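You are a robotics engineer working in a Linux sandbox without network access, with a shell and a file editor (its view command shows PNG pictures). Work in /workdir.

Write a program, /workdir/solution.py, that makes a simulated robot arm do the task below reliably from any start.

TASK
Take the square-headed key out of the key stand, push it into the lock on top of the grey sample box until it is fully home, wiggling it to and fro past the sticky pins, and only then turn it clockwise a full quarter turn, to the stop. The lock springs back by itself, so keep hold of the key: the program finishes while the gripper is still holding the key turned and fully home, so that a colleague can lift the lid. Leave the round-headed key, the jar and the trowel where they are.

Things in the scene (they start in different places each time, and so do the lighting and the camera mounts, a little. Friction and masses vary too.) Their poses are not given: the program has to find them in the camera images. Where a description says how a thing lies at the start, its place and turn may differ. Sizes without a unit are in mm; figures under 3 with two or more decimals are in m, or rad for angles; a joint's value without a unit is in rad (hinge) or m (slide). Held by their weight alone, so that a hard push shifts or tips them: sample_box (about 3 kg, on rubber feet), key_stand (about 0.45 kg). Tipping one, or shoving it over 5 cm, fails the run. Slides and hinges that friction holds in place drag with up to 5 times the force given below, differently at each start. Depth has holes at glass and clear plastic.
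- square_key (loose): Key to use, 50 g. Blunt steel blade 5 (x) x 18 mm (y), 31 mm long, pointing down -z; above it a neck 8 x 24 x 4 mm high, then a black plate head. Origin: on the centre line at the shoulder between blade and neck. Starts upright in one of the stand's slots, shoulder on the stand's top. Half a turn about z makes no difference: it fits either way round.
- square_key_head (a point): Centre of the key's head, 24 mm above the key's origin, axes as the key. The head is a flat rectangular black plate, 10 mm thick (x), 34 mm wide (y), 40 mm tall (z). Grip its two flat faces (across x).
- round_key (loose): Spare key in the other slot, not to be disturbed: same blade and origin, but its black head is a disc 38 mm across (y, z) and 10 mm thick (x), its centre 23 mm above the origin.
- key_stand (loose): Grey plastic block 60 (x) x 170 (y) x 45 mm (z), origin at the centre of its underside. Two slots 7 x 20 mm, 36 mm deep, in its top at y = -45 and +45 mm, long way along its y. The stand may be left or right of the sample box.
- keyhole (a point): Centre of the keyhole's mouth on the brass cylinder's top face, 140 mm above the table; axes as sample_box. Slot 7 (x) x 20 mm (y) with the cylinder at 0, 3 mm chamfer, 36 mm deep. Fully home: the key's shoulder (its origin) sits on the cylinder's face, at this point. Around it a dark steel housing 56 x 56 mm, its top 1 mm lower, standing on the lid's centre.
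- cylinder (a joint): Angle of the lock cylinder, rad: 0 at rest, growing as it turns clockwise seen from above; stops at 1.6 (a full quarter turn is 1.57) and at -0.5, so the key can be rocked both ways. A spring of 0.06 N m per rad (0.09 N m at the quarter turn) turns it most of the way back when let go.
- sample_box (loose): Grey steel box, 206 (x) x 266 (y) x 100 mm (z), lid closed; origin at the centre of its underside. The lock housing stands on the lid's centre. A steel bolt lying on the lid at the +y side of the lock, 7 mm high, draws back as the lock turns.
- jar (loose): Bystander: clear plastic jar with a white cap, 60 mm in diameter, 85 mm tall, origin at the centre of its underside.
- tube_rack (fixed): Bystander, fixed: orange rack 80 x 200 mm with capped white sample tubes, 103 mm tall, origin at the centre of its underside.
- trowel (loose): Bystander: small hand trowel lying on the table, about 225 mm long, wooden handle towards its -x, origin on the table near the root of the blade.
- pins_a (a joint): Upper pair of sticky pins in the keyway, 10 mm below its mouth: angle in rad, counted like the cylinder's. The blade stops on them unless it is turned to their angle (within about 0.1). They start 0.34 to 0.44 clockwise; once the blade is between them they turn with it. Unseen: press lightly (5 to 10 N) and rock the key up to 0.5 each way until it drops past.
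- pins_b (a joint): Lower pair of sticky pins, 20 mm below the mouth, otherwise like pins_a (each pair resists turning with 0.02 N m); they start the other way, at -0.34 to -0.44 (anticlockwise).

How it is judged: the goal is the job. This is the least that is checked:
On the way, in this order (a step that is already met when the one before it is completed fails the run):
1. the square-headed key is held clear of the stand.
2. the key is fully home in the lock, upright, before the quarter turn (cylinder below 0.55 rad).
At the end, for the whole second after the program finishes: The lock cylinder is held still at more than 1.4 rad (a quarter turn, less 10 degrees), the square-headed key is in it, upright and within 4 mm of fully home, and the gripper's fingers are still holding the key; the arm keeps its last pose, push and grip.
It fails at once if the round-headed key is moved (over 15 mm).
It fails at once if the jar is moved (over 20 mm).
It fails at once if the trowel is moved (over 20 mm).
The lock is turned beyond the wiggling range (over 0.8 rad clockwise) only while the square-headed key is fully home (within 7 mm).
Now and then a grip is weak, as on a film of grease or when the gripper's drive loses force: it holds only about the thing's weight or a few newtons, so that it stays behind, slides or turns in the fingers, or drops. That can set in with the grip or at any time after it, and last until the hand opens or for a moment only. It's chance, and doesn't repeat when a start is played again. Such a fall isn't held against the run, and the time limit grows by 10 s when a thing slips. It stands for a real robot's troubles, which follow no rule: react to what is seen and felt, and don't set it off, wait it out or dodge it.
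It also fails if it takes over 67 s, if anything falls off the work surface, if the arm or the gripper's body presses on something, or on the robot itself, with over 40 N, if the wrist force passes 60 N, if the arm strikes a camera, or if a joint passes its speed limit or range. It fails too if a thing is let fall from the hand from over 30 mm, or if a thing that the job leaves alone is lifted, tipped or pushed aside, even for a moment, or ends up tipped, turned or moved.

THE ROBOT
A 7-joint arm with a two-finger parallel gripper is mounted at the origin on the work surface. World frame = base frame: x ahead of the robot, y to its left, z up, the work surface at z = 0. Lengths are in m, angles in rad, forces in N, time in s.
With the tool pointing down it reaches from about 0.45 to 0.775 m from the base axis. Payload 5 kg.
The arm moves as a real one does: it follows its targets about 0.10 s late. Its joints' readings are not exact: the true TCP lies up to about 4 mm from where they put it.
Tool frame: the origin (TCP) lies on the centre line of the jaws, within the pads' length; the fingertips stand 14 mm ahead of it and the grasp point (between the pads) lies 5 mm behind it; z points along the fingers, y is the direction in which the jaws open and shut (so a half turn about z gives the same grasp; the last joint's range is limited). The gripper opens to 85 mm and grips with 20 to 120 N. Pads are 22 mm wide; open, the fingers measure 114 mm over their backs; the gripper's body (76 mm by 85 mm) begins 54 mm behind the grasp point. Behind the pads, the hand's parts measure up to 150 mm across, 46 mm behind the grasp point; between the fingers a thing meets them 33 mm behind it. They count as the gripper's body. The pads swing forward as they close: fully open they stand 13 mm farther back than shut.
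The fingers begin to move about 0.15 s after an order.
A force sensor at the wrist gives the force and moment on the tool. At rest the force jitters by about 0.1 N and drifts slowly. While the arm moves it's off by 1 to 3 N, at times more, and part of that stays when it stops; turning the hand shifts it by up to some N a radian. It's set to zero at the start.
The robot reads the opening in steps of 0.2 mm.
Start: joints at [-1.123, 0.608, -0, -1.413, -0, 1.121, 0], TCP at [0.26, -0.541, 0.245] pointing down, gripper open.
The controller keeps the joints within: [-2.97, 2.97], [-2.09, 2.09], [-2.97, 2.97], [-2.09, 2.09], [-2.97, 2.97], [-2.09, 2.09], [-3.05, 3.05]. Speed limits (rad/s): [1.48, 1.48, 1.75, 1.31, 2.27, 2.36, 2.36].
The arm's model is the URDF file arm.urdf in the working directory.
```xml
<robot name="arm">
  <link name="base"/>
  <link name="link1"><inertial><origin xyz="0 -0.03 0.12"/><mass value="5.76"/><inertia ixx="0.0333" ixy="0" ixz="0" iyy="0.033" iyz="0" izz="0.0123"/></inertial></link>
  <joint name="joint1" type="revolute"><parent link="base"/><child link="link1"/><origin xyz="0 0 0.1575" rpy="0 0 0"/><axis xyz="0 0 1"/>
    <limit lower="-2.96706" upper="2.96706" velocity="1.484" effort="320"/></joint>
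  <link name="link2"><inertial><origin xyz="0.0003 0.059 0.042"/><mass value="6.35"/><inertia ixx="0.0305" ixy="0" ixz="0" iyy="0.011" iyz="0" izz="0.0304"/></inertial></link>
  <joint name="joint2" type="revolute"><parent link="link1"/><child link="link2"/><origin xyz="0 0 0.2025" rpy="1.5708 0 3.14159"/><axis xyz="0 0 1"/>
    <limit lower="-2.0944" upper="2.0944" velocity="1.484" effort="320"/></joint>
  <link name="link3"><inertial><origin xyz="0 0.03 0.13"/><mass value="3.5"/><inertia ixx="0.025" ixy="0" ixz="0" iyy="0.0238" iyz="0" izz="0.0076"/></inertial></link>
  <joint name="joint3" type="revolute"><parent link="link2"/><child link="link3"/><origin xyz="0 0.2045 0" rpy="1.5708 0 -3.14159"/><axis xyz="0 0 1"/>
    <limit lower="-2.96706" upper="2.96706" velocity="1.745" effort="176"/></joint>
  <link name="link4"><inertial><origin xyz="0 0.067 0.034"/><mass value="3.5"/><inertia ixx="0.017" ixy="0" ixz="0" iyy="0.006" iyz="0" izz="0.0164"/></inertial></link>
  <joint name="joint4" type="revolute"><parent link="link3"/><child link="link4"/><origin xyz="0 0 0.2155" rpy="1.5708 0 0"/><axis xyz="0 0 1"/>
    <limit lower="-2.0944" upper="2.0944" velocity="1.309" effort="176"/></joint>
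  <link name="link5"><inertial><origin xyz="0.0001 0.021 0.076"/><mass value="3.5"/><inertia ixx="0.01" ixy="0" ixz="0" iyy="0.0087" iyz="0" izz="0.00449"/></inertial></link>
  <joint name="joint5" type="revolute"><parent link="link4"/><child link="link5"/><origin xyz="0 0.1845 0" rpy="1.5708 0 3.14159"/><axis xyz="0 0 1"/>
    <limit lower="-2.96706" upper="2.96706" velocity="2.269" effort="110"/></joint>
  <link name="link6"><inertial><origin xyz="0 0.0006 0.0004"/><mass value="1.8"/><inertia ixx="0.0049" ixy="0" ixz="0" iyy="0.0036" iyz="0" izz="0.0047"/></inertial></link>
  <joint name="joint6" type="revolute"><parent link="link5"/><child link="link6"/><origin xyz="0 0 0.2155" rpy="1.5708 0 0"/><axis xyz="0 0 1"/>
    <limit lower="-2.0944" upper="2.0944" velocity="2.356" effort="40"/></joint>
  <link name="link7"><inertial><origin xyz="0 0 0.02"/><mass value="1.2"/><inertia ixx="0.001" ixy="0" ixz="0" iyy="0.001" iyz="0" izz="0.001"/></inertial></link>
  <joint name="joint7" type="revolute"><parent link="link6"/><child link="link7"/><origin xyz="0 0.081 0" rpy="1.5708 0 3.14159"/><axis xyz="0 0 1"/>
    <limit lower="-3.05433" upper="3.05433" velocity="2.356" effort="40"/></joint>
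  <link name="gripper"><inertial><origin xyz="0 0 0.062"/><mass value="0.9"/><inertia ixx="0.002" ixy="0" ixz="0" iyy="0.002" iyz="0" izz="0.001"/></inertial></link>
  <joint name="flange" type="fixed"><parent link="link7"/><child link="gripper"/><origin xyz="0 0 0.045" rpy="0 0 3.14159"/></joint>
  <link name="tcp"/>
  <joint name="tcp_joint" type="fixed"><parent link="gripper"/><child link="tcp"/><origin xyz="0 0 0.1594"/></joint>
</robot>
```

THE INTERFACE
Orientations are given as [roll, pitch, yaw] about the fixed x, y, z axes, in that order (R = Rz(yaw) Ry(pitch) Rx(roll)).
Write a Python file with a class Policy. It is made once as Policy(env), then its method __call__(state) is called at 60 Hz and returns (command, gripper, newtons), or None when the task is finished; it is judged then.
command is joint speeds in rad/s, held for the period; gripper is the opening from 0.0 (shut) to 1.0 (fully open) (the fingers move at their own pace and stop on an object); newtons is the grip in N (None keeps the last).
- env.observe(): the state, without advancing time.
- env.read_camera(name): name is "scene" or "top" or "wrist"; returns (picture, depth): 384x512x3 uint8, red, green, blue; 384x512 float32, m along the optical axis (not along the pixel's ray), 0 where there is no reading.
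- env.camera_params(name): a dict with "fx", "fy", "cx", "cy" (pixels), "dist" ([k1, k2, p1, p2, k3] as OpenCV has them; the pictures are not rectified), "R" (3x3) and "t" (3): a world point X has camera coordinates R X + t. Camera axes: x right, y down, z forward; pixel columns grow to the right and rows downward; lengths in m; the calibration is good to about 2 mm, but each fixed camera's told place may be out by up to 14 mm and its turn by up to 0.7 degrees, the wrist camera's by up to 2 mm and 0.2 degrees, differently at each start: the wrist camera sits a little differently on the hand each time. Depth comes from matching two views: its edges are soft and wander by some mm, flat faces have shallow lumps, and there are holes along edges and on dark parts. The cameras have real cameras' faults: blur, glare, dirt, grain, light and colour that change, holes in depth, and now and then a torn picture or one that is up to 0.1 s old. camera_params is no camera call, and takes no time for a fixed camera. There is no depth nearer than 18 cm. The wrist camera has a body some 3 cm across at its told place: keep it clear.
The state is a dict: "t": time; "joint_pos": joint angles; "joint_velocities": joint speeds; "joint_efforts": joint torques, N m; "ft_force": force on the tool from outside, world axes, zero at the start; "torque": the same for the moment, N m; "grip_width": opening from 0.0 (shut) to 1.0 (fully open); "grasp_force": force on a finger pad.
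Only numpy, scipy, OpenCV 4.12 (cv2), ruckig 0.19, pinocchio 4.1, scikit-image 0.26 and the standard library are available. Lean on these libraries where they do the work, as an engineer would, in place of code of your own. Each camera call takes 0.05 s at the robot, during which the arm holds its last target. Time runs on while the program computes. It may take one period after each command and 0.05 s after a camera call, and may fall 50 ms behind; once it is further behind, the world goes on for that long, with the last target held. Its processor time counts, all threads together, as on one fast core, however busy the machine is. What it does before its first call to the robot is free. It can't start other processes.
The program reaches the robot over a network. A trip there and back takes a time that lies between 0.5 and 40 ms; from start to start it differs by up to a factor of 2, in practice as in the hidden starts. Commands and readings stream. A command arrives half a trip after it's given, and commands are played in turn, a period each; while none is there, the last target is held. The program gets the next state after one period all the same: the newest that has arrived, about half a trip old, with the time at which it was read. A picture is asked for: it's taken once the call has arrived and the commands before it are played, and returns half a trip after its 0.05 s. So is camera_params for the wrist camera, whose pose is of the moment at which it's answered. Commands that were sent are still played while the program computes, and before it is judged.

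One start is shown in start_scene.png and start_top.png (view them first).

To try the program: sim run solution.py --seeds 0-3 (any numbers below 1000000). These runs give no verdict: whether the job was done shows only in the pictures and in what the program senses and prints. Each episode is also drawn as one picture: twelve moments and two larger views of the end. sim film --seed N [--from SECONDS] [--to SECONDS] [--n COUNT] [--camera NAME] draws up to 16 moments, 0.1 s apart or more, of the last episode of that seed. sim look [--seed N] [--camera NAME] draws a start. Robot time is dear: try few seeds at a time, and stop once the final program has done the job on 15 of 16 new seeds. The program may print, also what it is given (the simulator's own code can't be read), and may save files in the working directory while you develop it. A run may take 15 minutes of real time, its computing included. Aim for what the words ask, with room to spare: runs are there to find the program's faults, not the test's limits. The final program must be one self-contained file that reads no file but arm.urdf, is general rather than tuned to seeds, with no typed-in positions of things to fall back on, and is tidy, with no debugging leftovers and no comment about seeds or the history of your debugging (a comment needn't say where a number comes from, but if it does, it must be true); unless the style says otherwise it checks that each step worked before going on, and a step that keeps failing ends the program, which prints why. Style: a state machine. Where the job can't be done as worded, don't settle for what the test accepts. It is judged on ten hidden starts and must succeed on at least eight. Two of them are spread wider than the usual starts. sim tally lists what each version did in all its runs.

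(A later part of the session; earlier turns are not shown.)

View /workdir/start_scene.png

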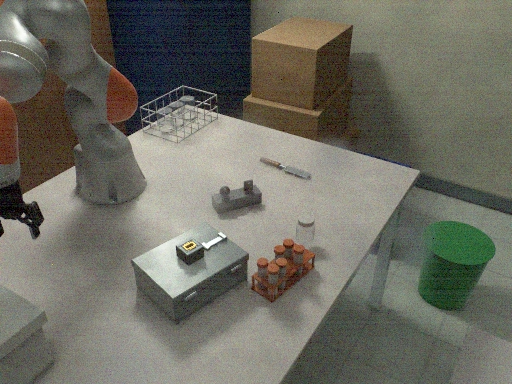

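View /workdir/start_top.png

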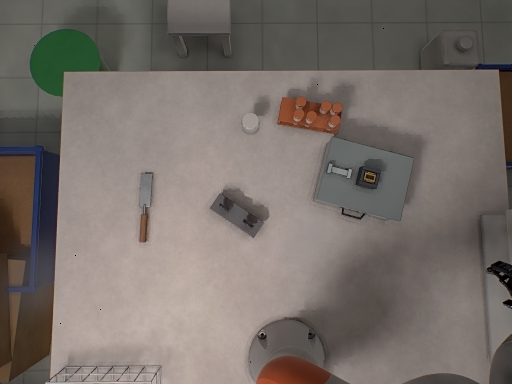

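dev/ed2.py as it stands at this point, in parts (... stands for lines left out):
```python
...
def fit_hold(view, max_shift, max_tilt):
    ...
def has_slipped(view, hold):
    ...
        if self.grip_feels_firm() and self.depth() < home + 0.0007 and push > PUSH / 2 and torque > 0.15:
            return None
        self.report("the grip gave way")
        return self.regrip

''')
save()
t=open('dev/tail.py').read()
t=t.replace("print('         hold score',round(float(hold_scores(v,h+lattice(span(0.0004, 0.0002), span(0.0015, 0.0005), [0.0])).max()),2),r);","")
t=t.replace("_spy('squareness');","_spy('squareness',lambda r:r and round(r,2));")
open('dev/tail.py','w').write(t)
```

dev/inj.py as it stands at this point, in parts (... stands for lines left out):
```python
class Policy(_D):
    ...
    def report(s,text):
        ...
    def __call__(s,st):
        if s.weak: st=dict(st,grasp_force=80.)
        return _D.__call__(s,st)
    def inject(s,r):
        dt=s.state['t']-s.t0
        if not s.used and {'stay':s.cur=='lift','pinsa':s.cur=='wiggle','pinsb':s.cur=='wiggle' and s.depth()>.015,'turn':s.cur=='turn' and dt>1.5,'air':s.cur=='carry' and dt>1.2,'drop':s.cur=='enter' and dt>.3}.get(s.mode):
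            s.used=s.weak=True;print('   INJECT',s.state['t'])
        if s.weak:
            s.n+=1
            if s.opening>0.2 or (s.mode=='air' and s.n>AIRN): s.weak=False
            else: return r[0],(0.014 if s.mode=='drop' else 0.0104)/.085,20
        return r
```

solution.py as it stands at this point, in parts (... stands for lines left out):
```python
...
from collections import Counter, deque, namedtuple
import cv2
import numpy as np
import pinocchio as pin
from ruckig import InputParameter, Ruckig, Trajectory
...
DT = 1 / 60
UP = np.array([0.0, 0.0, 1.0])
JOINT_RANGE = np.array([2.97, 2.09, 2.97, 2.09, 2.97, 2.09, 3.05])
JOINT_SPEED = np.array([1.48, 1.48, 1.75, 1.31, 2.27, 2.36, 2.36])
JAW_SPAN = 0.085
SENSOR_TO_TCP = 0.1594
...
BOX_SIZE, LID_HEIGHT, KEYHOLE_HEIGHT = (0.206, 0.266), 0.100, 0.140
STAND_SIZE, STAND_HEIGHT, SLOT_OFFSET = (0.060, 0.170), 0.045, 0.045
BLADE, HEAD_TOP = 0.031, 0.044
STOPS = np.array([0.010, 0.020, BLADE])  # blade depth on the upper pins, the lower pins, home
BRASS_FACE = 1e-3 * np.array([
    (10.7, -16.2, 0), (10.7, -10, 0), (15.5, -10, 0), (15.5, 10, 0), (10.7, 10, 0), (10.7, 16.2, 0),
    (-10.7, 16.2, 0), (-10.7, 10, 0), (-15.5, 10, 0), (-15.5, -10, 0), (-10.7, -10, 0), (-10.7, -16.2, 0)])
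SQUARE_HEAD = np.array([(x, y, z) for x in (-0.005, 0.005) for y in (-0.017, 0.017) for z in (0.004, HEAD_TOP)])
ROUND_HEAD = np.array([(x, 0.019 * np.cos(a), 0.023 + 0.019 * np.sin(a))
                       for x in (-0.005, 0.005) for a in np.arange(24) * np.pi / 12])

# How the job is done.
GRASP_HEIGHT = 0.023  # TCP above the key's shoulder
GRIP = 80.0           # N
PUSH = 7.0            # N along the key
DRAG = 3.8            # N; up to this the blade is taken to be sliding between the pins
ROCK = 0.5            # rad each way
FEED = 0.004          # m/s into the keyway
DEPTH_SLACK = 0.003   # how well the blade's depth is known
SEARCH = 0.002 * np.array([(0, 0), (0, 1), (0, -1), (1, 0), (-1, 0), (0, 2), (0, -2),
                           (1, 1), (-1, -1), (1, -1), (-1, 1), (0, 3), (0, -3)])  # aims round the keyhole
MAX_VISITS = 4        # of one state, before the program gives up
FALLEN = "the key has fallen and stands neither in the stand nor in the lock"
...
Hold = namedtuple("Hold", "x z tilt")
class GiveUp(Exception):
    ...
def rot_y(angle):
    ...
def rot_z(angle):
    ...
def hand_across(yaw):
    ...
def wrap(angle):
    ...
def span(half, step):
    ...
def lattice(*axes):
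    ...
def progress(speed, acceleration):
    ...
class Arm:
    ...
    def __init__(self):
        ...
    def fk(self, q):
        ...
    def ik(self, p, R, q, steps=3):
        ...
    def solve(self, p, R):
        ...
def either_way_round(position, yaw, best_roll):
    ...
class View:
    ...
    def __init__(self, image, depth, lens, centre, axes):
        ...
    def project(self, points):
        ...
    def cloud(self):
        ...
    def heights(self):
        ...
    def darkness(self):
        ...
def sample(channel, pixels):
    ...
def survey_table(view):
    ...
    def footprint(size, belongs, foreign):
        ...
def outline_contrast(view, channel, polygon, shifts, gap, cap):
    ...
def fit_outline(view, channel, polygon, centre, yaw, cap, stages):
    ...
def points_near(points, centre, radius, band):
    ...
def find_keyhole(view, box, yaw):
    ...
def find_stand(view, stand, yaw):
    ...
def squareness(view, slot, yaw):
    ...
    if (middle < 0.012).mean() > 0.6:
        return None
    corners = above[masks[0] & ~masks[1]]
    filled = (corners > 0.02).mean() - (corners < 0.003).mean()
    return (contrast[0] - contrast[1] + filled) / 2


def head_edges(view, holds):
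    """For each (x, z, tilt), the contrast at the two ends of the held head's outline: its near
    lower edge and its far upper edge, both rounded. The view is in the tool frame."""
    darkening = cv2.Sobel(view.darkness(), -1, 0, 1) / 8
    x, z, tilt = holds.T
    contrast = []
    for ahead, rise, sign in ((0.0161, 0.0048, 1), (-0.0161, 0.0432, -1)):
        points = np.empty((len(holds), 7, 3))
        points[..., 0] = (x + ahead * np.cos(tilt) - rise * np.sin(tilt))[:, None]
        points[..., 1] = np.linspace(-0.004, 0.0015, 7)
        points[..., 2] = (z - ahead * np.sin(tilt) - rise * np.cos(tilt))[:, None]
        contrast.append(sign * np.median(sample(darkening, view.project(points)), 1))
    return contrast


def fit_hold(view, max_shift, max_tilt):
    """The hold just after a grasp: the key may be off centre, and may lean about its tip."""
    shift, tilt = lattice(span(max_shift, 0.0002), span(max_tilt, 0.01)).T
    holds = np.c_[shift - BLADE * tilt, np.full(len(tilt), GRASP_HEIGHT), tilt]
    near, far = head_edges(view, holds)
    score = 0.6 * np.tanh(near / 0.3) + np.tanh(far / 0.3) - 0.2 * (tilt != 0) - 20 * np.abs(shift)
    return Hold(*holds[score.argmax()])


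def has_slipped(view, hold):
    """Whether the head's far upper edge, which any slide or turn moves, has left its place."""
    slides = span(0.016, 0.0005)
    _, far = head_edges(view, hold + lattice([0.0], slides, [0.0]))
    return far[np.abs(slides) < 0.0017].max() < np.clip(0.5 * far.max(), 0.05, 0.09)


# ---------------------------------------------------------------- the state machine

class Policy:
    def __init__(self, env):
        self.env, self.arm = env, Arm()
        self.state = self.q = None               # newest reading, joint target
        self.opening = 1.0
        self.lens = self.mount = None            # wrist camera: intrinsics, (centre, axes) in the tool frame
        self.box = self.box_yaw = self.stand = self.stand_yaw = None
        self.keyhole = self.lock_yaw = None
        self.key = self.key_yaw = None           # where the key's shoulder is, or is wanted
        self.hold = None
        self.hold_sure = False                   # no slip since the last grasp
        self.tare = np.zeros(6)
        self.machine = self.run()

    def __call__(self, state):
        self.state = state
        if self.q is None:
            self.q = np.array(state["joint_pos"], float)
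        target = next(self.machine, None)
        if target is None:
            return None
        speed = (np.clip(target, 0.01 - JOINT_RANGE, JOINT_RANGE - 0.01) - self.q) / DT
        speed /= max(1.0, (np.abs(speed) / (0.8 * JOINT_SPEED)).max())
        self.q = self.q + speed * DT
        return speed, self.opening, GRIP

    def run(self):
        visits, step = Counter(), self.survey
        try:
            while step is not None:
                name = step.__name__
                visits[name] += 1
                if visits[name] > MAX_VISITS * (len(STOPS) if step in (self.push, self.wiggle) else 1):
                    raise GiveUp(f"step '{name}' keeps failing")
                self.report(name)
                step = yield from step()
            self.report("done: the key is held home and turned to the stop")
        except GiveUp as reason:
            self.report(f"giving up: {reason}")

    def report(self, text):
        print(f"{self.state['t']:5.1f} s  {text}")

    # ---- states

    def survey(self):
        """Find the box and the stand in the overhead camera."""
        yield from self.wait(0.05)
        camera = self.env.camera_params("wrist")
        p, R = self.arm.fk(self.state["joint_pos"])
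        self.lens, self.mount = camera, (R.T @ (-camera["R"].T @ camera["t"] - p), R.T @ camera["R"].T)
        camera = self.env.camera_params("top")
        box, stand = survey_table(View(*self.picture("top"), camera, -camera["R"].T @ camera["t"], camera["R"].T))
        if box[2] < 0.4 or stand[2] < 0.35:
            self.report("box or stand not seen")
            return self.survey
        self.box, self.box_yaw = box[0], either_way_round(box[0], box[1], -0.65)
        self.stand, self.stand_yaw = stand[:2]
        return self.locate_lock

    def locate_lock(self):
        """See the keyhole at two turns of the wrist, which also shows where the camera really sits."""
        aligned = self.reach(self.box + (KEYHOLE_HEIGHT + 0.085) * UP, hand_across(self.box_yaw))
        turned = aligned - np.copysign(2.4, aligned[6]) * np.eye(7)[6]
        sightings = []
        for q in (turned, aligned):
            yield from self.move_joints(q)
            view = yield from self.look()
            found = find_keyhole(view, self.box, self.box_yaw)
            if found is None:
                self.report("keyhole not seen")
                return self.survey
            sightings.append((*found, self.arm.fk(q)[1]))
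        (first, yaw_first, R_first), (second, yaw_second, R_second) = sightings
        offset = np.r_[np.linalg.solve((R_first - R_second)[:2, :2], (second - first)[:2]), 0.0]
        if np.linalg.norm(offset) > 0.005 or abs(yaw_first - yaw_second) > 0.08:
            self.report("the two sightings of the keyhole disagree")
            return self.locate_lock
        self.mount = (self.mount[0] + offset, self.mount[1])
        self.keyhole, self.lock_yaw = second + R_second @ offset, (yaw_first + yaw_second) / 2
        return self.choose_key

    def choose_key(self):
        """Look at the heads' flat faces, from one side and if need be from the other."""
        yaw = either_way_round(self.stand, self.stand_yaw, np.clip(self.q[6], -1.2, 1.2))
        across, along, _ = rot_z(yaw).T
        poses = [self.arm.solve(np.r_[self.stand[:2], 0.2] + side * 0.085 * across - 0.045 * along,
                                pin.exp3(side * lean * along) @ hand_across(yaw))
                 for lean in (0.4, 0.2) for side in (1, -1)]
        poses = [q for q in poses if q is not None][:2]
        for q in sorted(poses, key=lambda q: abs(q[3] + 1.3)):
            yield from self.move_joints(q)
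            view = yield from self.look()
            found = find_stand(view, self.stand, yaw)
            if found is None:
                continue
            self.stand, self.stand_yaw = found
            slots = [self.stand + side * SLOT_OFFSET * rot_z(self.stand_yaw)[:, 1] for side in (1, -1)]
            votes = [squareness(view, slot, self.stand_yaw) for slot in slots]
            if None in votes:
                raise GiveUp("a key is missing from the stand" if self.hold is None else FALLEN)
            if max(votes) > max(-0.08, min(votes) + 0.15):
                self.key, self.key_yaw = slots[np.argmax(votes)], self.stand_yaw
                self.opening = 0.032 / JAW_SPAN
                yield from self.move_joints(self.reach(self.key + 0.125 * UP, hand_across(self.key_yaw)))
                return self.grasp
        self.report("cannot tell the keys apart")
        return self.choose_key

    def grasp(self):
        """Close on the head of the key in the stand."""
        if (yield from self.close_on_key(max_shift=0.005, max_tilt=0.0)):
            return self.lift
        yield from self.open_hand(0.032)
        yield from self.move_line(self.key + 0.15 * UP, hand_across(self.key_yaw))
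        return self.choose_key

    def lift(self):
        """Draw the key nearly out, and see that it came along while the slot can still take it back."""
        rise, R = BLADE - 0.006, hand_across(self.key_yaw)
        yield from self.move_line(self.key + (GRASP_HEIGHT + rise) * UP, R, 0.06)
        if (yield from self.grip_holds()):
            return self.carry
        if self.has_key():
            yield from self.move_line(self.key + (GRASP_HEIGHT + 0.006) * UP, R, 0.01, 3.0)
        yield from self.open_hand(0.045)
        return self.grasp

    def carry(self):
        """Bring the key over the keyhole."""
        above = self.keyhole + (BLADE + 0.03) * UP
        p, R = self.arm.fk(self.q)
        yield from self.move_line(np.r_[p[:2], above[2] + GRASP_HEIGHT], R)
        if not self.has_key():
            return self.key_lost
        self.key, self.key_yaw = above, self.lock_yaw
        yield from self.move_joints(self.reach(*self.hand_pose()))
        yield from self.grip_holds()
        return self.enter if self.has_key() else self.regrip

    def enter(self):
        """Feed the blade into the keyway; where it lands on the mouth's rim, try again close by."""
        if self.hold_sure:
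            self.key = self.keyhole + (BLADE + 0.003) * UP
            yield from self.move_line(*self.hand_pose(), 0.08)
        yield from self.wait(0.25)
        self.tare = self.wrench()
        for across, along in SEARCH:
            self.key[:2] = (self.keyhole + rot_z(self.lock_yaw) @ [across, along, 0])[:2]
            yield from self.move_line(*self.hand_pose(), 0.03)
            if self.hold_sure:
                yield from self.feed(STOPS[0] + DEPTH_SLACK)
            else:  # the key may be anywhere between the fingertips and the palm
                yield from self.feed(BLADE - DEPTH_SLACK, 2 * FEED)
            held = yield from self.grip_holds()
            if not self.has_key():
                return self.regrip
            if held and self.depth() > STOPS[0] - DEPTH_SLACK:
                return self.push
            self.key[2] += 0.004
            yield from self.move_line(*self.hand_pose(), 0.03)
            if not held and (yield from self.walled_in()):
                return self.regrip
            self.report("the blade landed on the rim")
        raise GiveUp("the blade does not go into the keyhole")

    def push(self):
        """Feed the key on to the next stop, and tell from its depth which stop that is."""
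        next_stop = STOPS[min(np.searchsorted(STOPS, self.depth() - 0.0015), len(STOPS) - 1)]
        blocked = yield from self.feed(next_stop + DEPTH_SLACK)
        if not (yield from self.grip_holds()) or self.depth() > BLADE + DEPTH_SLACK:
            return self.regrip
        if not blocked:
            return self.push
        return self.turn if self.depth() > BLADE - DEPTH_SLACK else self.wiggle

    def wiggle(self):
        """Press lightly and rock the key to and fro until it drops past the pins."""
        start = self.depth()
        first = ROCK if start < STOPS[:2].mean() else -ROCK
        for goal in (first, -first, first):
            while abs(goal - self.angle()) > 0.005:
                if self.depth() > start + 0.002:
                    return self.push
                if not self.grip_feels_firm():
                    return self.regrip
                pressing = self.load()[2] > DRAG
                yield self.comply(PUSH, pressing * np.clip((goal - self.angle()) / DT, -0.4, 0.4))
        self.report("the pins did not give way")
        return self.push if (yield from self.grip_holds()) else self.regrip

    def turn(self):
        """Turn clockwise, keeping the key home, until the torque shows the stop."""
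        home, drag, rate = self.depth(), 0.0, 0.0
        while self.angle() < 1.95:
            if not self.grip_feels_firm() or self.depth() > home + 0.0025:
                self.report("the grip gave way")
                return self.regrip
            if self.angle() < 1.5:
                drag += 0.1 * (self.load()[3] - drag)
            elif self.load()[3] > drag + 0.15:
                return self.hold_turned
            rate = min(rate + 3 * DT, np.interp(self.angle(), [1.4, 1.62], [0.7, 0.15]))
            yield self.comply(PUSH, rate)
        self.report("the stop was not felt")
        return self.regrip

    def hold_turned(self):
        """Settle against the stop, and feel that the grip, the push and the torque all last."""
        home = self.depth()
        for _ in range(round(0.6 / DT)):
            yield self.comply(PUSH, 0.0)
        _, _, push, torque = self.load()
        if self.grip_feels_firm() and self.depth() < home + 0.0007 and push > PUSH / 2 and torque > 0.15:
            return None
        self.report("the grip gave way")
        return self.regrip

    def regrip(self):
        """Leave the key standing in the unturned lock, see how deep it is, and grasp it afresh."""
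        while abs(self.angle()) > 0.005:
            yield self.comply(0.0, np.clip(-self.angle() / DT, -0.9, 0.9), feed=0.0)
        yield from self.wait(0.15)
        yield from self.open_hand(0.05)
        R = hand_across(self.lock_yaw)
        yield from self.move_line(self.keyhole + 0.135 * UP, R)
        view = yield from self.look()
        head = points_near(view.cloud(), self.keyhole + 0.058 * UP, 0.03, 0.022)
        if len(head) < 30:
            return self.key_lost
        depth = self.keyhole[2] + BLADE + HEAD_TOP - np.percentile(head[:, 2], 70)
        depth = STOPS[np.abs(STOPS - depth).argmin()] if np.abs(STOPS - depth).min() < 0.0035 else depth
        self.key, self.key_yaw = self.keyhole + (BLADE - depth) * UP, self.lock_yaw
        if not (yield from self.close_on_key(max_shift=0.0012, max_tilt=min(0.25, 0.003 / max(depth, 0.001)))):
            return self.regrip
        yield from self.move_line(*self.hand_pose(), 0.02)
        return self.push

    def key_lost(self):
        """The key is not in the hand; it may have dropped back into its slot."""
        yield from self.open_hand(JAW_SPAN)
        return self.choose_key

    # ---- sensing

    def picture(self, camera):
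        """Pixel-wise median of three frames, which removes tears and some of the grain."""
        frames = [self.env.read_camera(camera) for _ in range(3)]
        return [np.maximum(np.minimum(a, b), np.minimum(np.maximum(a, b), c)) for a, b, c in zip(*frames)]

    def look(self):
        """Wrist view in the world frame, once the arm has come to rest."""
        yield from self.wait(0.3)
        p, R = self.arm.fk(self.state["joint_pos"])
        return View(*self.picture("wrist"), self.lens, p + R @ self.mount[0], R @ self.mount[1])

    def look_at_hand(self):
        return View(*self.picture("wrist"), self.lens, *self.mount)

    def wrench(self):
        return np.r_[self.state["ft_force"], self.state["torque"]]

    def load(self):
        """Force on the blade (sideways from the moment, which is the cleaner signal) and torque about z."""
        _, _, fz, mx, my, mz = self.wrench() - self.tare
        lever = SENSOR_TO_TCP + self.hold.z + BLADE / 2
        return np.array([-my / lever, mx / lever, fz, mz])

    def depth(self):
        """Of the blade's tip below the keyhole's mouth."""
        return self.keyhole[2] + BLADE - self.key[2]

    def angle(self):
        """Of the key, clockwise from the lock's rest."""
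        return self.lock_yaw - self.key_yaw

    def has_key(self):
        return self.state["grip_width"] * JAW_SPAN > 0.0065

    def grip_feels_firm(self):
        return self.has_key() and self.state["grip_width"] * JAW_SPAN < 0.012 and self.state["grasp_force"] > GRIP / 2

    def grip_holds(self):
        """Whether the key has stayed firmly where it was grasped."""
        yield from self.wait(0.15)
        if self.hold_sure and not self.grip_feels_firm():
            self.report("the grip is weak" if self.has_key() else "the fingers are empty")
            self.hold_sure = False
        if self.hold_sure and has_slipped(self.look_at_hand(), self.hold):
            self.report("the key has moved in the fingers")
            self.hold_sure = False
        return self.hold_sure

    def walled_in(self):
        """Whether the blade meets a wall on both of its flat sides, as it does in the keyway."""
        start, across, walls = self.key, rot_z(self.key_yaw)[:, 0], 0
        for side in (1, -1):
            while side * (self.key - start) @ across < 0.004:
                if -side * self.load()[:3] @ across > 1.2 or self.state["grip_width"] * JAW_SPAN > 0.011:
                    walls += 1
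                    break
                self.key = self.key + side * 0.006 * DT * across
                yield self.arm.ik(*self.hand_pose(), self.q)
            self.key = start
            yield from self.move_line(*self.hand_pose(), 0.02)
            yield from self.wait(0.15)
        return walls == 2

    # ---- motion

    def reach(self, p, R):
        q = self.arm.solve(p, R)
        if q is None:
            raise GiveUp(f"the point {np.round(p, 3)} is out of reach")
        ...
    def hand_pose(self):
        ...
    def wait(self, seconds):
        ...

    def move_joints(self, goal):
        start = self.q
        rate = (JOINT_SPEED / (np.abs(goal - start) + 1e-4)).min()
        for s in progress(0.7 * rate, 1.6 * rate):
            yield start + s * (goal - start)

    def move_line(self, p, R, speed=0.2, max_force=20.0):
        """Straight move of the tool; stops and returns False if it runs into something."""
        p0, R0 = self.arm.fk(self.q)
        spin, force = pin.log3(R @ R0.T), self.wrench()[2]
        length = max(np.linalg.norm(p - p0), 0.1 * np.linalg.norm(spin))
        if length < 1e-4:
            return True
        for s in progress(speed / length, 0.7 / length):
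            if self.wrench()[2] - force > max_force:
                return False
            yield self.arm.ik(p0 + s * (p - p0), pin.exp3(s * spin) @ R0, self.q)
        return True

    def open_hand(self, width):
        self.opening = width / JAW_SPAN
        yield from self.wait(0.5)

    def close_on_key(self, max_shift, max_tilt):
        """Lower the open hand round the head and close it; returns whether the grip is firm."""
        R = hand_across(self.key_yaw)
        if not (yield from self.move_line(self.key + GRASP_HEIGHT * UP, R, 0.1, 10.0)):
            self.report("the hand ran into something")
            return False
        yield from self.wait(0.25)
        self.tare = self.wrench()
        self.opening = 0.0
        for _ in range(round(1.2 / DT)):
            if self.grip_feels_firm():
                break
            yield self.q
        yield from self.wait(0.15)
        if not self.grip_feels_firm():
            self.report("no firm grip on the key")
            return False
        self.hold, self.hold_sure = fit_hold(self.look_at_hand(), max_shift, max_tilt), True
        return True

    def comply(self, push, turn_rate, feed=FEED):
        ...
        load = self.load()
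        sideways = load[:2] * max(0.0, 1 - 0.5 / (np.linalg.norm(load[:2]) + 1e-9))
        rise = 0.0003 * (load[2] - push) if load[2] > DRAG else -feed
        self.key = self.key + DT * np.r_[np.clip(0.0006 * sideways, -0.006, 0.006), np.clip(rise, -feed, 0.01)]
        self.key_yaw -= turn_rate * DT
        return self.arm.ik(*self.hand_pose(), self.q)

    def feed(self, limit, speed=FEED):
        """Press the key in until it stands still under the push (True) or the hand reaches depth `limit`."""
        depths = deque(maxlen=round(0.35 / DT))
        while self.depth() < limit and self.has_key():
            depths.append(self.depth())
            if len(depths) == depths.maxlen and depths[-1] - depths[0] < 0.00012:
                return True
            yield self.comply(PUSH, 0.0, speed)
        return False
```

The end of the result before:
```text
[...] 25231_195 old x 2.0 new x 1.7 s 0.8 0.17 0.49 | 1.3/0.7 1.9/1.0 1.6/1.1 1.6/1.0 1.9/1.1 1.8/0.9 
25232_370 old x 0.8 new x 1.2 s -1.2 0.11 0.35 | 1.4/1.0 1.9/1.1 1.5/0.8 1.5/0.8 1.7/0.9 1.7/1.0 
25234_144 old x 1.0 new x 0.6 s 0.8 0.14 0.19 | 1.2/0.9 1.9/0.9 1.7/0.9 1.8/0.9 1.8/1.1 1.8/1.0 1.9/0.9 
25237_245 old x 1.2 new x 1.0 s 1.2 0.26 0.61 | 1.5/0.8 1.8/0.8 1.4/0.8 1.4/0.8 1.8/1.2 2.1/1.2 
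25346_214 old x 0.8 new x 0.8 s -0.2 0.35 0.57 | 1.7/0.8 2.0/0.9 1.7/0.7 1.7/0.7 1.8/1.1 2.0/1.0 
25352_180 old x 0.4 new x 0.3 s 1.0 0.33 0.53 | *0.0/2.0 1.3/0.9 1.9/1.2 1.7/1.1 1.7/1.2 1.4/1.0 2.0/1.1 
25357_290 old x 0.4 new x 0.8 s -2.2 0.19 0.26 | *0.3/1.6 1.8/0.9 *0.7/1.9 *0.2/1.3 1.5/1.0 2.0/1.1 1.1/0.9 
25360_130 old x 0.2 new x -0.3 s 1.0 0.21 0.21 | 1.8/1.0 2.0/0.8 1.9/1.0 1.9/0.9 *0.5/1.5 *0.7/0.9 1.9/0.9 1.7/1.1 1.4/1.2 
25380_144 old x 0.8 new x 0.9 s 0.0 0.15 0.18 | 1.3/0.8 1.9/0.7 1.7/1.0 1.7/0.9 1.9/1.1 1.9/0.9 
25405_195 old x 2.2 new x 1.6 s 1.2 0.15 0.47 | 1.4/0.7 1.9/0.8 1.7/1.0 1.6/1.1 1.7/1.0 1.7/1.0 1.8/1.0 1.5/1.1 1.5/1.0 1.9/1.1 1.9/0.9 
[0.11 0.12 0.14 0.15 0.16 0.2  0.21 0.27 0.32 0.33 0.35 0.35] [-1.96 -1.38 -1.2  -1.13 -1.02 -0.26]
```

```bash
cd /workdir; cat > dev/ed4.py <<'E'
exec(open('dev/ed.py').read())
between("def head_edges","# ---------------------------------------------------------------- the state",'''def head_edges(view, holds):
    """For each (x, z, tilt), the contrast at three rounded edges of the held head: the near lower
    and the far upper one, which end its outline, and the near upper one. The view is in the tool frame."""
    darkening = cv2.Sobel(view.darkness(), -1, 0, 1) / 8
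    crease = cv2.dilate(np.abs(darkening), np.ones((3, 1)))
    x, z, tilt = holds.T
    contrast = []
    for ahead, rise, middle, channel in ((0.0161, 0.0048, 0.0, darkening), (-0.0161, 0.0432, -0.0012, -darkening),
                                         (0.0158, 0.0436, 0.0, crease)):
        points = np.empty((len(holds), 7, 3))
        points[..., 0] = (x + ahead * np.cos(tilt) - rise * np.sin(tilt))[:, None]
        points[..., 1] = middle + np.linspace(-0.0028, 0.0028, 7)
        points[..., 2] = (z - ahead * np.sin(tilt) - rise * np.cos(tilt))[:, None]
        contrast.append(np.maximum(np.sort(sample(channel, view.project(points)), 1)[:, 2], 0))
    return contrast


def fit_hold(view, max_shift, max_tilt):
    """The hold just after a grasp: the key may be off centre, and may lean about its tip."""
    shift, tilt = lattice(span(max_shift, 0.0002), span(max_tilt, 0.01)).T
    holds = np.c_[shift - BLADE * tilt, np.full(len(tilt), GRASP_HEIGHT), tilt]
    near, far, _ = head_edges(view, holds)
    score = 0.6 * np.tanh(near / 0.3) + np.tanh(far / 0.3) - 0.2 * (tilt != 0) - 20 * np.abs(shift)
    return Hold(*holds[score.argmax()])


def measure_slide(view, hold):
    """How far the key has slid out of the fingers: 0 if it has not moved, NaN if it has but that is unclear."""
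    moves = lattice(span(0.0004, 0.0002), span(0.026, 0.0005), [0.0])
    near, far, crease = head_edges(view, hold + moves)
    score = 0.7 * np.tanh(near / 0.12) + np.tanh(far / 0.2) + 0.5 * np.tanh(crease / 0.1)
    if score[np.abs(moves[:, 1]) < 0.0022].max() > max(0.8, score.max() - 0.15):
        return 0.0
    return moves[score.argmax(), 1] if score.max() > 1.2 else np.nan


''')
rep('''        target = next(self.machine, None)
''','''        if self.hold_sure and (not self.grip_feels_firm() or abs(self.width() - self.grasp_width) > 0.00045):
            self.distrust_hold("the grip has weakened")
        target = next(self.machine, None)
''')
rep('''        self.hold = None
        self.hold_sure = False                   # no slip since the last grasp
''','''        self.hold = self.grasp_width = None
        self.hold_sure = False                   # no slip seen or felt since the last grasp
''')
between("    def lift(self)","    def push(self)",'''    def lift(self):
        """Draw the key nearly out, and see that it came along while the slot can still take it back."""
        R = hand_across(self.key_yaw)
        yield from self.move_line(self.key + (GRASP_HEIGHT + BLADE - 0.006) * UP, R, 0.06, self.grip_failed)
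        if (yield from self.grip_holds()):
            return self.carry
        if self.has_key():
            yield from self.move_line(self.key + (GRASP_HEIGHT + 0.008) * UP, R, 0.006, self.pressing_over(2.5))
        yield from self.open_hand(0.045)
        return self.grasp

    def carry(self):
        """Bring the key over the keyhole."""
        above = self.keyhole + (BLADE + 0.03) * UP
        p, R = self.arm.fk(self.q)
        yield from self.move_line(np.r_[p[:2], above[2] + GRASP_HEIGHT], R)
        if not self.has_key():
            return self.choose_key
        self.key, self.key_yaw = above, self.lock_yaw
        yield from self.move_joints(self.reach(*self.hand_pose()))
        yield from self.grip_holds()
        return self.enter if self.has_key() else self.regrip

    def enter(self):
        """Feed the blade into the keyway; where it lands on the mouth's rim, try again close by."""
        self.tare = self.wrench()
        self.key = self.keyhole + (BLADE + 0.003) * UP
        touched = self.pressing_over(5.0)
        yield from self.move_line(*self.hand_pose(), 0.05, lambda: self.grip_failed() or touched())
        self.key[2] = self.arm.fk(self.q)[0][2] - GRASP_HEIGHT
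        yield from self.wait(0.25)
        if abs(self.load()[2]) < 2.5:
            self.tare = self.wrench()
        for across, along in SEARCH:
            self.key[:2] = (self.keyhole + rot_z(self.lock_yaw) @ [across, along, 0])[:2]
            yield from self.move_line(*self.hand_pose(), 0.03)
            if self.hold_sure:
                yield from self.feed(STOPS[0] + DEPTH_SLACK)
            else:  # the key may be anywhere along the fingers
                yield from self.feed(STOPS[1] + DEPTH_SLACK, 1.75 * FEED)
            held = yield from self.grip_holds()
            if held and self.depth() > STOPS[0] - DEPTH_SLACK:
                return self.push
            if not held and (yield from self.blade_is_in()):
                return self.regrip
            self.report("the blade landed on the rim")
            if held:
                self.key[2] = self.keyhole[2] + BLADE + 0.0025
                yield from self.move_line(*self.hand_pose(), 0.03)
            elif not self.has_key():
                return self.regrip
        raise GiveUp("the blade does not go into the keyhole")

''')
between("        blocked = yield from self.feed(next_stop","    def wiggle",'''        blocked = yield from self.feed(next_stop + DEPTH_SLACK, until=self.grip_failed)
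        if not (yield from self.grip_holds()):
            return self.regrip
        if not blocked:
            self.distrust_hold("the hand went on where the key should have stopped")
            return self.regrip
        return self.turn if self.depth() > BLADE - DEPTH_SLACK else self.wiggle

''')
rep("np.searchsorted(STOPS, self.depth() - 0.0015), len(STOPS) - 1)]","np.searchsorted(STOPS, self.depth() + ahead), len(STOPS) - 1)]")
rep('''which stop that is."""
''','''which stop that is."""
        ahead = 0.002 if self.just_dropped else -DEPTH_SLACK
        self.just_dropped = False
''')
rep('''                if self.depth() > start + 0.002:
                    return self.push
                if not self.grip_feels_firm():
                    return self.regrip
''','''                if self.depth() > start + 0.002:
                    self.just_dropped = True
                    return self.push
                if self.grip_failed():
                    return self.regrip
''')
rep("        self.tare = np.zeros(6)\n","        self.just_dropped = False                # past a pair of pins\n        self.tare = np.zeros(6)\n")
rep('''            if not self.grip_feels_firm() or self.depth() > home + 0.0025:
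                self.report("the grip gave way")
                return self.regrip
''','''            if self.depth() > home + 0.002:
                self.distrust_hold("the fingers are sliding down the key")
            if self.grip_failed():
                return self.regrip
''')
rep("if self.grip_feels_firm() and self.depth() < home + 0.0007","if self.hold_sure and self.depth() < home + 0.0007")
rep('self.report("the grip gave way")','self.report("the key is not held steadily")')
rep('''        if len(head) < 30:
            return self.key_lost
''','''        if len(head) < 30:
            self.report("the key is not in the lock")
            return self.choose_key
''')
between("    def key_lost","    # ---- sensing","")
rep('''        yaw = either_way_round(self.stand, self.stand_yaw''','''        self.opening = 1.0
        yaw = either_way_round(self.stand, self.stand_yaw''')
between("    def has_key","    # ---- motion",'''    def width(self):
        return self.state["grip_width"] * JAW_SPAN

    def has_key(self):
        return self.width() > 0.005

    def grip_feels_firm(self):
        return self.has_key() and self.width() < 0.012 and self.state["grasp_force"] > GRIP / 2

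    def grip_failed(self):
        return not self.hold_sure

    def distrust_hold(self, why):
        self.report(why)
        self.hold_sure = False

    def pressing_over(self, newtons):
        """A test of whether the hand has come to press down harder, by this much, than it does now."""
        start = self.wrench()[2]
        return lambda: self.wrench()[2] - start > newtons

    def grip_holds(self):
        """Whether the key, by feel and by sight, has stayed where it was grasped."""
        yield from self.wait(0.15)
        if self.hold_sure and measure_slide(self.look_at_hand(), self.hold) != 0:
            self.distrust_hold("the key has moved in the fingers")
        return self.hold_sure

    def blade_is_in(self):
        """Whether a key that has slipped stands in the keyway: either it is seen to be deep enough,
        or, raised by more than the chamfer, it meets a wall on both of its flat sides."""
        slide = measure_slide(self.look_at_hand(), self.hold)
        if self.depth() + slide > STOPS[0] - 0.002:
            return True
        self.key = start = self.key + 0.004 * UP
        across, walls = rot_z(self.key_yaw)[:, 0], 0
        for side in (1, -1):
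            yield from self.move_line(*self.hand_pose(), 0.03)
            yield from self.wait(0.2)
            width = self.width()
            while side * (self.key - start) @ across < 0.004:
                if -side * self.load()[:3] @ across > 1.2 or self.width() > width + 0.001:
                    walls += 1
                    break
                self.key = self.key + side * 0.006 * DT * across
                yield self.arm.ik(*self.hand_pose(), self.q)
            self.key = start
        yield from self.move_line(*self.hand_pose(), 0.03)
        return walls == 2

''')
between("    def move_line","    def open_hand",'''    def move_line(self, p, R, speed=0.2, until=None):
        """Straight move of the tool; breaks off and returns False once `until()`, by default a collision."""
        until = until or self.pressing_over(20.0)
        p0, R0 = self.arm.fk(self.q)
        spin = pin.log3(R @ R0.T)
        length = max(np.linalg.norm(p - p0), 0.1 * np.linalg.norm(spin))
        if length < 1e-4:
            return True
        for s in progress(speed / length, 0.7 / length):
            if until():
                return False
            yield self.arm.ik(p0 + s * (p - p0), pin.exp3(s * spin) @ R0, self.q)
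        return True

''')
rep("        self.opening = width / JAW_SPAN\n","        self.opening, self.hold_sure = width / JAW_SPAN, False\n")
rep("R, 0.1, 10.0))","R, 0.1, self.pressing_over(10.0)))")
rep("        self.hold, self.hold_sure = fit_hold(self.look_at_hand(), max_shift, max_tilt), True\n","        self.hold = fit_hold(self.look_at_hand(), max_shift, max_tilt)\n        self.grasp_width, self.hold_sure = self.width(), True\n")
rep("def feed(self, limit, speed=FEED):","def feed(self, limit, speed=FEED, until=lambda: False):")
rep("while self.depth() < limit and self.has_key():","while self.depth() < limit and self.has_key() and not until():")
save()
t=open('dev/tail.py').read().replace('has_slipped','measure_slide');open('dev/tail.py','w').write(t)
E
python dev/ed4.py
python - <<'E'
import pickle,glob,numpy as np
for f in sorted(glob.glob('/workdir/dev/log/*.pkl')):
    tr=pickle.load(open(f,'rb'))['tr'];k=tr[:,16]>70;print(f[-13:],np.unique(tr[k,15].round(1),return_counts=True))
E
cat > dev/walls.py <<'E'

_D=Policy
class Policy(_D):
    def wiggle(s):
        s.key=s.key+0.003*UP;s.key[:2]=s.keyhole[:2]
        yield from s.move_line(*s.hand_pose(),0.03); yield from s.wait(.3)
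        start=s.key;out=[]
        for ax in (0,1):
            d=rot_z(s.key_yaw)[:,ax];w=[]
            for side in (1,-1):
                s.key=start+(-side*0.0006*d if side==1 else 0)
                yield from s.move_line(*s.hand_pose(),0.02); yield from s.wait(.2)
                while -side*s.load()[:3]@d<0.6:
                    s.key=s.key+side*.0015*DT*d; yield s.arm.ik(*s.hand_pose(),s.q)
                w.append((s.key-start)@d*1000)
            out.append((np.round(w,2),round(np.mean(w),2)));s.key=start=start+d*np.mean(w)/1000
        print('WALLS across, along',out,'mount',s.mount[0])
        return None
E
cat solution.py dev/tail.py dev/walls.py > dev/dbg.py; sim run dev/dbg.py --seeds 15,5,11,12 > dev/out.txt; grep -e seed -e WALLS -e fit_hold -e 'fit_outl' -e rror -e 'the ' -e log dev/out.txt | cut -c1-200
```

```text
25078_204.pkl (array([9.]), array([1190]))
25078_295.pkl (array([9.]), array([1216]))
25079_100.pkl (array([9.]), array([1207]))
25091_130.pkl (array([9.]), array([1664]))
25195_214.pkl (array([9.]), array([1215]))
25196_180.pkl (array([9.]), array([1282]))
25197_130.pkl (array([9.]), array([1213]))
25202_290.pkl (array([9.]), array([1269]))
25231_195.pkl (array([8.8]), array([1236]))
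25232_370.pkl (array([9.]), array([1305]))
25234_144.pkl (array([9.]), array([1400]))
25237_245.pkl (array([8.8]), array([1245]))
25346_214.pkl (array([ 9. ,  9.9, 10.2, 10.4, 10.5]), array([1074,    1,    1,  168,   35]))
25352_180.pkl (array([ 9. ,  9.6, 10.2, 10.4]), array([1296,    9,    1,  159]))
25357_290.pkl (array([8. , 8.5, 9. ]), array([256, 150, 924]))
25360_130.pkl (array([ 9. ,  9.9, 10.2, 10.4]), array([1310,    1,    1,  385]))
25380_144.pkl (array([ 9. ,  9.9, 10.2, 10.4, 10.5]), array([707,   1,   1, 504,  37]))
25405_195.pkl (array([8.8]), array([1912]))
seed 15: ran (28.27 s, 0.53 s of it while the program computed)
             fit_outline (array([0.5034, 0.183 , 0.143 ]), -0.282, 0.62)
             fit_outline (array([0.4993, 0.1834, 0.1429]), -0.282, 0.57)
             fit_outline (array([ 0.467 , -0.3005,  0.0481]), -0.623, 0.49)
             fit_hold [0.002 0.023 0.   ]
    WALLS across, along [(array([ 1.1, -1.3]), np.float64(-0.1)), (array([2.55, 0.  ]), np.float64(1.28))] mount [ 0.0732  0.0167 -0.1288]
     27.0 s  done: the key is held home and turned to the stop  depth 7.1 ang 0.00 load [ 0.45  2.33 -0.24 -0.  ] off [0.3 1.3]
            log /workdir/dev/log/25572_195.pkl
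seed 5: ran (27.16 s, 0.52 s of it while the program computed)
             fit_outline (array([ 0.475 , -0.2036,  0.1402]), -0.149, 0.63)
             fit_outline (array([ 0.4749, -0.2006,  0.1402]), -0.137, 0.62)
             fit_outline (array([0.6225, 0.144 , 0.0454]), -0.663, 0.61)
             fit_hold [0.0018 0.023  0.    ]
    WALLS across, along [(array([ 1.25, -1.  ]), np.float64(0.12)), (array([ 1.63, -0.85]), np.float64(0.39))] mount [ 0.0721  0.0143 -0.1288]
     25.9 s  done: the key is held home and turned to the stop  depth 7.4 ang 0.00 load [ 0.25  0.81  0.02 -0.01] off [0.2 0.4]
            log /workdir/dev/log/25569_204.pkl
seed 11: ran (28.23 s, 0.51 s of it while the program computed)
             fit_outline (array([0.4088, 0.1259, 0.1406]), -0.294, 0.63)
             fit_outline (array([0.4101, 0.1237, 0.1405]), -0.282, 0.62)
             fit_outline (array([ 0.5795, -0.2175,  0.0458]), -0.653, 0.42)
             fit_hold [0.    0.023 0.   ]
    WALLS across, along [(array([ 1.45, -0.87]), np.float64(0.29)), (array([ 1.9 , -0.53]), np.float64(0.69))] mount [ 0.075   0.0139 -0.1289]
     26.9 s  done: the key is held home and turned to the stop  depth 7.4 ang 0.00 load [ 0.06  0.67 -0.2   0.  ] off [0.5 0.6]
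            log /workdir/dev/log/25571_130.pkl
seed 12: ran (26.77 s, 0.53 s of it while the program computed)
             fit_outline (array([ 0.4607, -0.2979,  0.1414]), -0.201, 0.66)
             fit_outline (array([ 0.4592, -0.2974,  0.1413]), -0.201, 0.67)
             fit_outline (array([0.558 , 0.0865, 0.0462]), -0.105, 0.49)
             fit_hold [0.0004 0.023  0.    ]
    WALLS across, along [(array([ 1.1, -1.2]), np.float64(-0.05)), (array([ 1.8 , -0.65]), np.float64(0.57))] mount [ 0.0733  0.0152 -0.1288]
     25.5 s  done: the key is held home and turned to the stop  depth 7.5 ang 0.00 load [ 0.11  0.59 -0.06  0.01] off [0.1 0.6]
            log /workdir/dev/log/25572_290.pkl
seed 5 drawn, picture: /workdir/pics/film_29_5.png
seed 11 drawn, picture: /workdir/pics/film_29_11.png
seed 12 drawn, picture: /workdir/pics/film_29_12.png
seed 15 drawn, picture: /workdir/pics/film_29_15.png
```

```bash
cd /workdir; cat > dev/ed5.py <<'E'
exec(open('dev/ed.py').read())
rep("(x + ahead * np.cos(tilt)","(x + HEAD_SEEN_NEARER + ahead * np.cos(tilt)")
rep("# How the job is done.","HEAD_SEEN_NEARER = 0.0006  # the wrist camera's bias on the held head, measured against the keyway's walls\n\n# How the job is done.")
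rep("for a in np.arange(24) * np.pi / 12])\n\nHEAD","for a in np.arange(24) * np.pi / 12])\nHEAD")
rep('''        ahead = 0.002 if self.just_dropped else -DEPTH_SLACK
        self.just_dropped = False
''','')
rep("self.depth() + ahead)","self.depth() - DEPTH_SLACK)")
rep('''start + 0.002:
                    self.just_dropped = True
''','''start + 0.0055:
''')
rep("        self.just_dropped = False                # past a pair of pins\n","")
save()
t=open('dev/inj.py').read()
t=t.replace("if s.weak: st=dict(st,grasp_force=80.)","if s.weak and s.mode in('pinsa','stay'): st=dict(st,grasp_force=80.,grip_width=s.grasp_width/.085)")
t=t.replace("'drop':s.cur","'loose':s.cur=='enter' and dt>1.6,'fall':s.cur=='carry' and dt>1.6,'drop':s.cur").replace("s.mode=='drop'","s.mode in('drop','fall')")
open('dev/inj.py','w').write(t)
E
python dev/ed5.py
(cat solution.py dev/tail.py dev/inj.py; echo "MODES={180:'drop',130:'pinsa',290:'air',214:'turn',144:'loose',195:'fall'};AIRN=4") > dev/dbg.py; sim run dev/dbg.py --seeds 10-15 > dev/out.txt; grep -v -e 'fit_outline' -e 'survey' -e ' locate_lock' -e 'drawn' -e squaren dev/out.txt | cut -c1-150
```

```text
seed 10: ran (41.38 s, 0.51 s of it while the program computed)
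  peaks (forces smoothed over 0.04 s; joint_speed as a share of its limit): {'wrist_N': 10.24, 'joint_speed': 0.7}
  printed:
    MODE drop
      5.5 s  choose_key
      8.9 s  grasp
             fit_hold [-0.0002  0.023   0.    ]
     11.0 s  lift
     11.9 s  carry
     14.8 s  enter
       INJECT 15.1083
     15.3 s  the grip has weakened
     21.8 s  regrip  depth 23.1 ang 0.00 load [ 0.05  0.02  0.   -0.01] off [0. 0.]
             fit_hold [-0.0002  0.023   0.    ]
     26.4 s  push  depth 10.0 ang 0.00 load [-0.69 -0.43  1.87  0.  ] off [0. 0.]
     26.9 s  wiggle  depth 10.5 ang 0.00 load [-0.62 -0.5   6.98 -0.  ] off [-0.2 -0.1]
     29.0 s  push  depth 16.0 ang 0.24 load [ 0.2  -0.04  2.12 -0.08] off [-0.1 -0.1]
     30.6 s  wiggle  depth 20.3 ang 0.24 load [-0.26 -0.16  6.91 -0.08] off [-0.2 -0.2]
     33.4 s  push  depth 25.8 ang -0.31 load [ 0.56  0.12  3.22 -0.11] off [-0.1 -0.2]
     35.2 s  turn  depth 31.2 ang -0.31 load [-0.18 -0.14  6.95 -0.1 ] off [-0.2 -0.2]
     39.5 s  hold_turned  depth 31.2 ang 1.77 load [-0.13  0.36  7.28  0.45] off [-0.3 -0.2]
     40.1 s  done: the key is held home and turned to the stop  depth 31.2 ang 1.77 load [0.   0.28 7.   0.57] off [-0.3 -0.2]
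            log /workdir/dev/log/25636_180.pkl
seed 11: ran (43.19 s, 0.43 s of it while the program computed)
  peaks (forces smoothed over 0.04 s; joint_speed as a share of its limit): {'wrist_N': 12.08, 'joint_speed': 0.7}
  printed:
    MODE pinsa
      5.4 s  choose_key
      9.1 s  grasp
             fit_hold [-0.0006  0.023   0.    ]
     11.1 s  lift
     12.1 s  carry
     14.8 s  enter
     19.8 s  push  depth 10.5 ang 0.00 load [-0.69 -0.23  7.26 -0.  ] off [-0.1 -0. ]
     20.5 s  wiggle  depth 10.4 ang 0.00 load [-0.5  -0.15  7.04 -0.  ] off [-0.1 -0. ]
       INJECT 20.475
     22.2 s  push  depth 16.0 ang 0.07 load [ 0.01 -0.03  0.63  0.  ] off [-0.1 -0. ]
     24.1 s  the key has moved in the fingers
     24.1 s  regrip  depth 23.1 ang 0.07 load [ 0.    0.03  0.4  -0.01] off [-0.1 -0. ]
             fit_hold [-0.0002  0.023   0.    ]
     28.8 s  push  depth 10.0 ang 0.00 load [-0.46 -0.32  2.11  0.01] off [0. 0.]
     29.3 s  wiggle  depth 10.4 ang 0.00 load [-0.64 -0.58  7.36 -0.  ] off [-0.1 -0.1]
     31.3 s  push  depth 16.0 ang 0.18 load [ 0.42 -0.3   1.44 -0.07] off [ 0.1 -0.2]
     32.8 s  wiggle  depth 20.2 ang 0.18 load [-0.44 -0.33  6.8  -0.07] off [ 0.  -0.3]
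     35.3 s  push  depth 25.7 ang -0.25 load [ 0.38 -0.26  2.63 -0.03] off [ 0.1 -0.3]
     37.1 s  turn  depth 31.1 ang -0.25 load [ 0.18 -0.12  5.65 -0.03] off [-0.  -0.4]
     41.3 s  hold_turned  depth 31.1 ang 1.77 load [0.34 0.21 7.05 0.4 ] off [-0.  -0.4]
     41.9 s  done: the key is held home and turned to the stop  depth 31.1 ang 1.77 load [0.37 0.09 7.11 0.52] off [-0.  -0.4]
            log /workdir/dev/log/25639_130.pkl
seed 12: ran (41.76 s, 0.49 s of it while the program computed)
  peaks (forces smoothed over 0.04 s; joint_speed as a share of its limit): {'wrist_N': 10.16, 'joint_speed': 0.7}
  printed:
    MODE air
      4.6 s  choose_key
      7.8 s  grasp
             fit_hold [-0.0004  0.023   0.    ]
      9.8 s  lift
     10.0 s  the grip has weakened
     12.0 s  grasp
             fit_hold [-0.0004  0.023   0.    ]
     13.3 s  lift
     14.2 s  carry
       INJECT 15.45
     15.6 s  the grip has weakened
     16.9 s  enter
     23.1 s  regrip  depth -8.8 ang 0.00 load [0.05 0.   0.11 0.01] off [-0.1  0.1]
             fit_hold [0.0002 0.023  0.    ]
     27.4 s  push  depth 10.0 ang 0.00 load [-0.05  0.72  1.77 -0.  ] off [0. 0.]
     28.0 s  wiggle  depth 10.5 ang 0.00 load [-0.15  0.99  6.99  0.  ] off [-0.1  0.1]
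     29.9 s  push  depth 16.1 ang 0.19 load [ 0.11 -0.49  1.01 -0.06] off [-0.1  0.1]
     31.5 s  wiggle  depth 20.3 ang 0.19 load [-0.32  0.1   6.85 -0.06] off [-0.2  0.1]
     34.0 s  push  depth 25.8 ang -0.22 load [-0.14 -0.96  2.7  -0.  ] off [-0.2 -0.2]
     35.7 s  turn  depth 31.2 ang -0.22 load [-0.22 -0.    6.82 -0.01] off [-0.4 -0.4]
     39.9 s  hold_turned  depth 31.2 ang 1.76 load [0.26 0.47 6.69 0.39] off [-0.7  0.3]
     40.5 s  done: the key is held home and turned to the stop  depth 31.2 ang 1.76 load [0.14 0.45 6.93 0.49] off [-0.7  0.3]
            log /workdir/dev/log/25640_290.pkl
seed 13: ran (40.96 s, 0.49 s of it while the program computed)
  peaks (forces smoothed over 0.04 s; joint_speed as a share of its limit): {'wrist_N': 9.62, 'joint_speed': 0.7}
  printed:
    MODE turn
      4.8 s  choose_key
      8.2 s  grasp
             fit_hold [0.    0.023 0.   ]
     10.3 s  lift
     11.3 s  carry
     14.0 s  enter
     19.1 s  push  depth 10.6 ang 0.00 load [-0.7   0.31  7.18 -0.  ] off [-0.1  0. ]
     19.7 s  wiggle  depth 10.6 ang 0.00 load [-0.51  0.21  6.94 -0.01] off [-0.2  0.1]
     21.7 s  push  depth 16.1 ang 0.19 load [ 0.26 -0.42  1.06 -0.04] off [-0.  -0.1]
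     23.2 s  wiggle  depth 20.4 ang 0.19 load [-0.32 -0.01  7.   -0.03] off [-0.2 -0. ]
     25.8 s  push  depth 25.9 ang -0.28 load [-0.06 -0.86  2.69  0.  ] off [-0.1 -0.2]
     27.6 s  turn  depth 31.3 ang -0.28 load [-0.2  -0.01  6.72 -0.  ] off [-0.2 -0.4]
       INJECT 29.1167
     29.3 s  the grip has weakened
     29.3 s  regrip  depth 31.2 ang 0.72 load [-0.15  0.08 -0.08  0.17] off [-0.5 -0.4]
             fit_hold [-0.0004  0.023   0.    ]
     34.8 s  push  depth 31.0 ang 0.00 load [-0.85 -2.08  2.14 -0.12] off [0. 0.]
     35.3 s  turn  depth 31.2 ang 0.00 load [-0.17 -0.52  6.52 -0.12] off [-0.3 -0.3]
     39.1 s  hold_turned  depth 31.3 ang 1.75 load [0.4  0.56 6.88 0.38] off [-0.6  0.1]
     39.7 s  done: the key is held home and turned to the stop  depth 31.3 ang 1.75 load [0.31 0.51 7.08 0.51] off [-0.6  0.1]
            log /workdir/dev/log/25637_214.pkl
seed 14: ran (39.63 s, 0.52 s of it while the program computed)
  peaks (forces smoothed over 0.04 s; joint_speed as a share of its limit): {'wrist_N': 10.68, 'joint_speed': 0.7}
  printed:
    MODE loose
      4.9 s  choose_key
      7.8 s  grasp
             fit_hold [0.0004 0.023  0.    ]
      9.8 s  lift
     10.1 s  the grip has weakened
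     11.1 s  grasp
             fit_hold [0.0004 0.023  0.    ]
     12.2 s  lift
     13.1 s  carry
     15.6 s  enter
       INJECT 17.2
     17.4 s  the grip has weakened
     20.9 s  regrip  depth 13.1 ang 0.00 load [ 0.05  0.01  0.48 -0.01] off [0. 0.]
             fit_hold [0.    0.023 0.   ]
     25.2 s  push  depth 10.0 ang 0.00 load [-0.63  0.02  1.77 -0.  ] off [0. 0.]
     25.9 s  wiggle  depth 10.5 ang 0.00 load [-0.82  0.08  7.14 -0.  ] off [-0.2  0. ]
     27.9 s  push  depth 16.1 ang 0.17 load [ 0.32 -0.33  1.72 -0.08] off [-0.1 -0. ]
     29.4 s  wiggle  depth 20.3 ang 0.17 load [-0.4  -0.11  6.97 -0.08] off [-0.1 -0. ]
     31.8 s  push  depth 25.8 ang -0.22 load [ 0.08 -0.76  3.13 -0.05] off [-0.1 -0.1]
     33.6 s  turn  depth 31.1 ang -0.22 load [-0.23 -0.01  6.75 -0.06] off [-0.1 -0.2]
     37.7 s  hold_turned  depth 31.1 ang 1.76 load [-0.21  0.53  6.81  0.44] off [-0.5 -0.1]
     38.3 s  done: the key is held home and turned to the stop  depth 31.1 ang 1.76 load [-0.28  0.4   7.02  0.56] off [-0.5 -0.1]
            log /workdir/dev/log/25673_144.pkl
seed 15: stopped at 77.00 s: out of time (77.0 s, 0.52 s of it while the program computed)
  peaks (forces smoothed over 0.04 s; joint_speed as a share of its limit): {'wrist_N': 4.7, 'joint_speed': 0.7}
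  printed:
    MODE fall
      5.5 s  choose_key
      9.0 s  grasp
             fit_hold [0.0014 0.023  0.    ]
     11.1 s  lift
     11.2 s  the grip has weakened
     13.3 s  grasp
             fit_hold [0.0014 0.023  0.    ]
     14.5 s  lift
     14.7 s  the grip has weakened
     16.7 s  grasp
             fit_hold [0.0014 0.023  0.    ]
     18.0 s  lift
     18.9 s  carry
       INJECT 20.5333
     20.7 s  the grip has weakened
     21.8 s  enter
     32.6 s  the blade landed on the rim
     36.5 s  the blade landed on the rim
     40.4 s  the blade landed on the rim
     44.2 s  the blade landed on the rim
     48.1 s  the blade landed on the rim
     52.1 s  the blade landed on the rim
     56.1 s  the blade landed on the rim
     60.1 s  the blade landed on the rim
     64.0 s  the blade landed on the rim
     68.0 s  the blade landed on the rim
     71.9 s  the blade landed on the rim
     73.0 s  regrip  depth 23.1 ang 0.00 load [-0.03 -0.03  0.02  0.  ] off [1.7 5.8]
     75.1 s  the key is not in the lock
     75.1 s  choose_key
6 run
```

```bash
cd /workdir; python - <<'E'
import pickle,glob,numpy as np
np.set_printoptions(precision=1,suppress=True,linewidth=220)
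for f in sorted(glob.glob('/workdir/dev/log/*.pkl')):
    tr=pickle.load(open(f,'rb'))['tr'];g=tr[:,16];w=tr[:,15];t=tr[:,0]
    on=np.nonzero((g[1:]>70)&(g[:-1]<=70))[0]
    for i in np.nonzero((g[1:]<70)&(g[:-1]>=70))[0]:
        if w[i:i+4].max()<10.1 and w[i+1]<9.8: print(f[-13:],round(t[i],2),'since grip',round(t[i]-t[on[on<i][-1]],2),'\n   g',g[i:i+60:3],'\n   w',w[i:i+60:3])
E
```

```text
25357_290.pkl 10.16 since grip 0.48 
   g [78.2 18.3  4.7  3.4 81.8 81.9 81.9 82.  82.  82.  82.  81.9 81.9 81.9 81.9 81.9 81.9 81.9 81.9 81.9] 
   w [9.  9.8 9.9 9.9 8.5 8.5 8.5 8.5 8.5 8.5 8.5 8.5 8.5 8.5 8.5 8.5 8.5 8.5 8.5 8.5]
25673_144.pkl 10.04 since grip 0.36 
   g [78.5 13.7  5.2  4.5  4.4  4.4  4.4  4.3  4.3  4.2  4.2 79.9 79.7 79.7 79.7  0.   0.   0.   0.   0. ] 
   w [ 9.   9.8  9.9  9.9  9.9  9.9  9.9  9.9  9.9  9.9  9.9  8.8  8.8  8.8  8.8 14.8 22.  29.6 37.  44. ]
```

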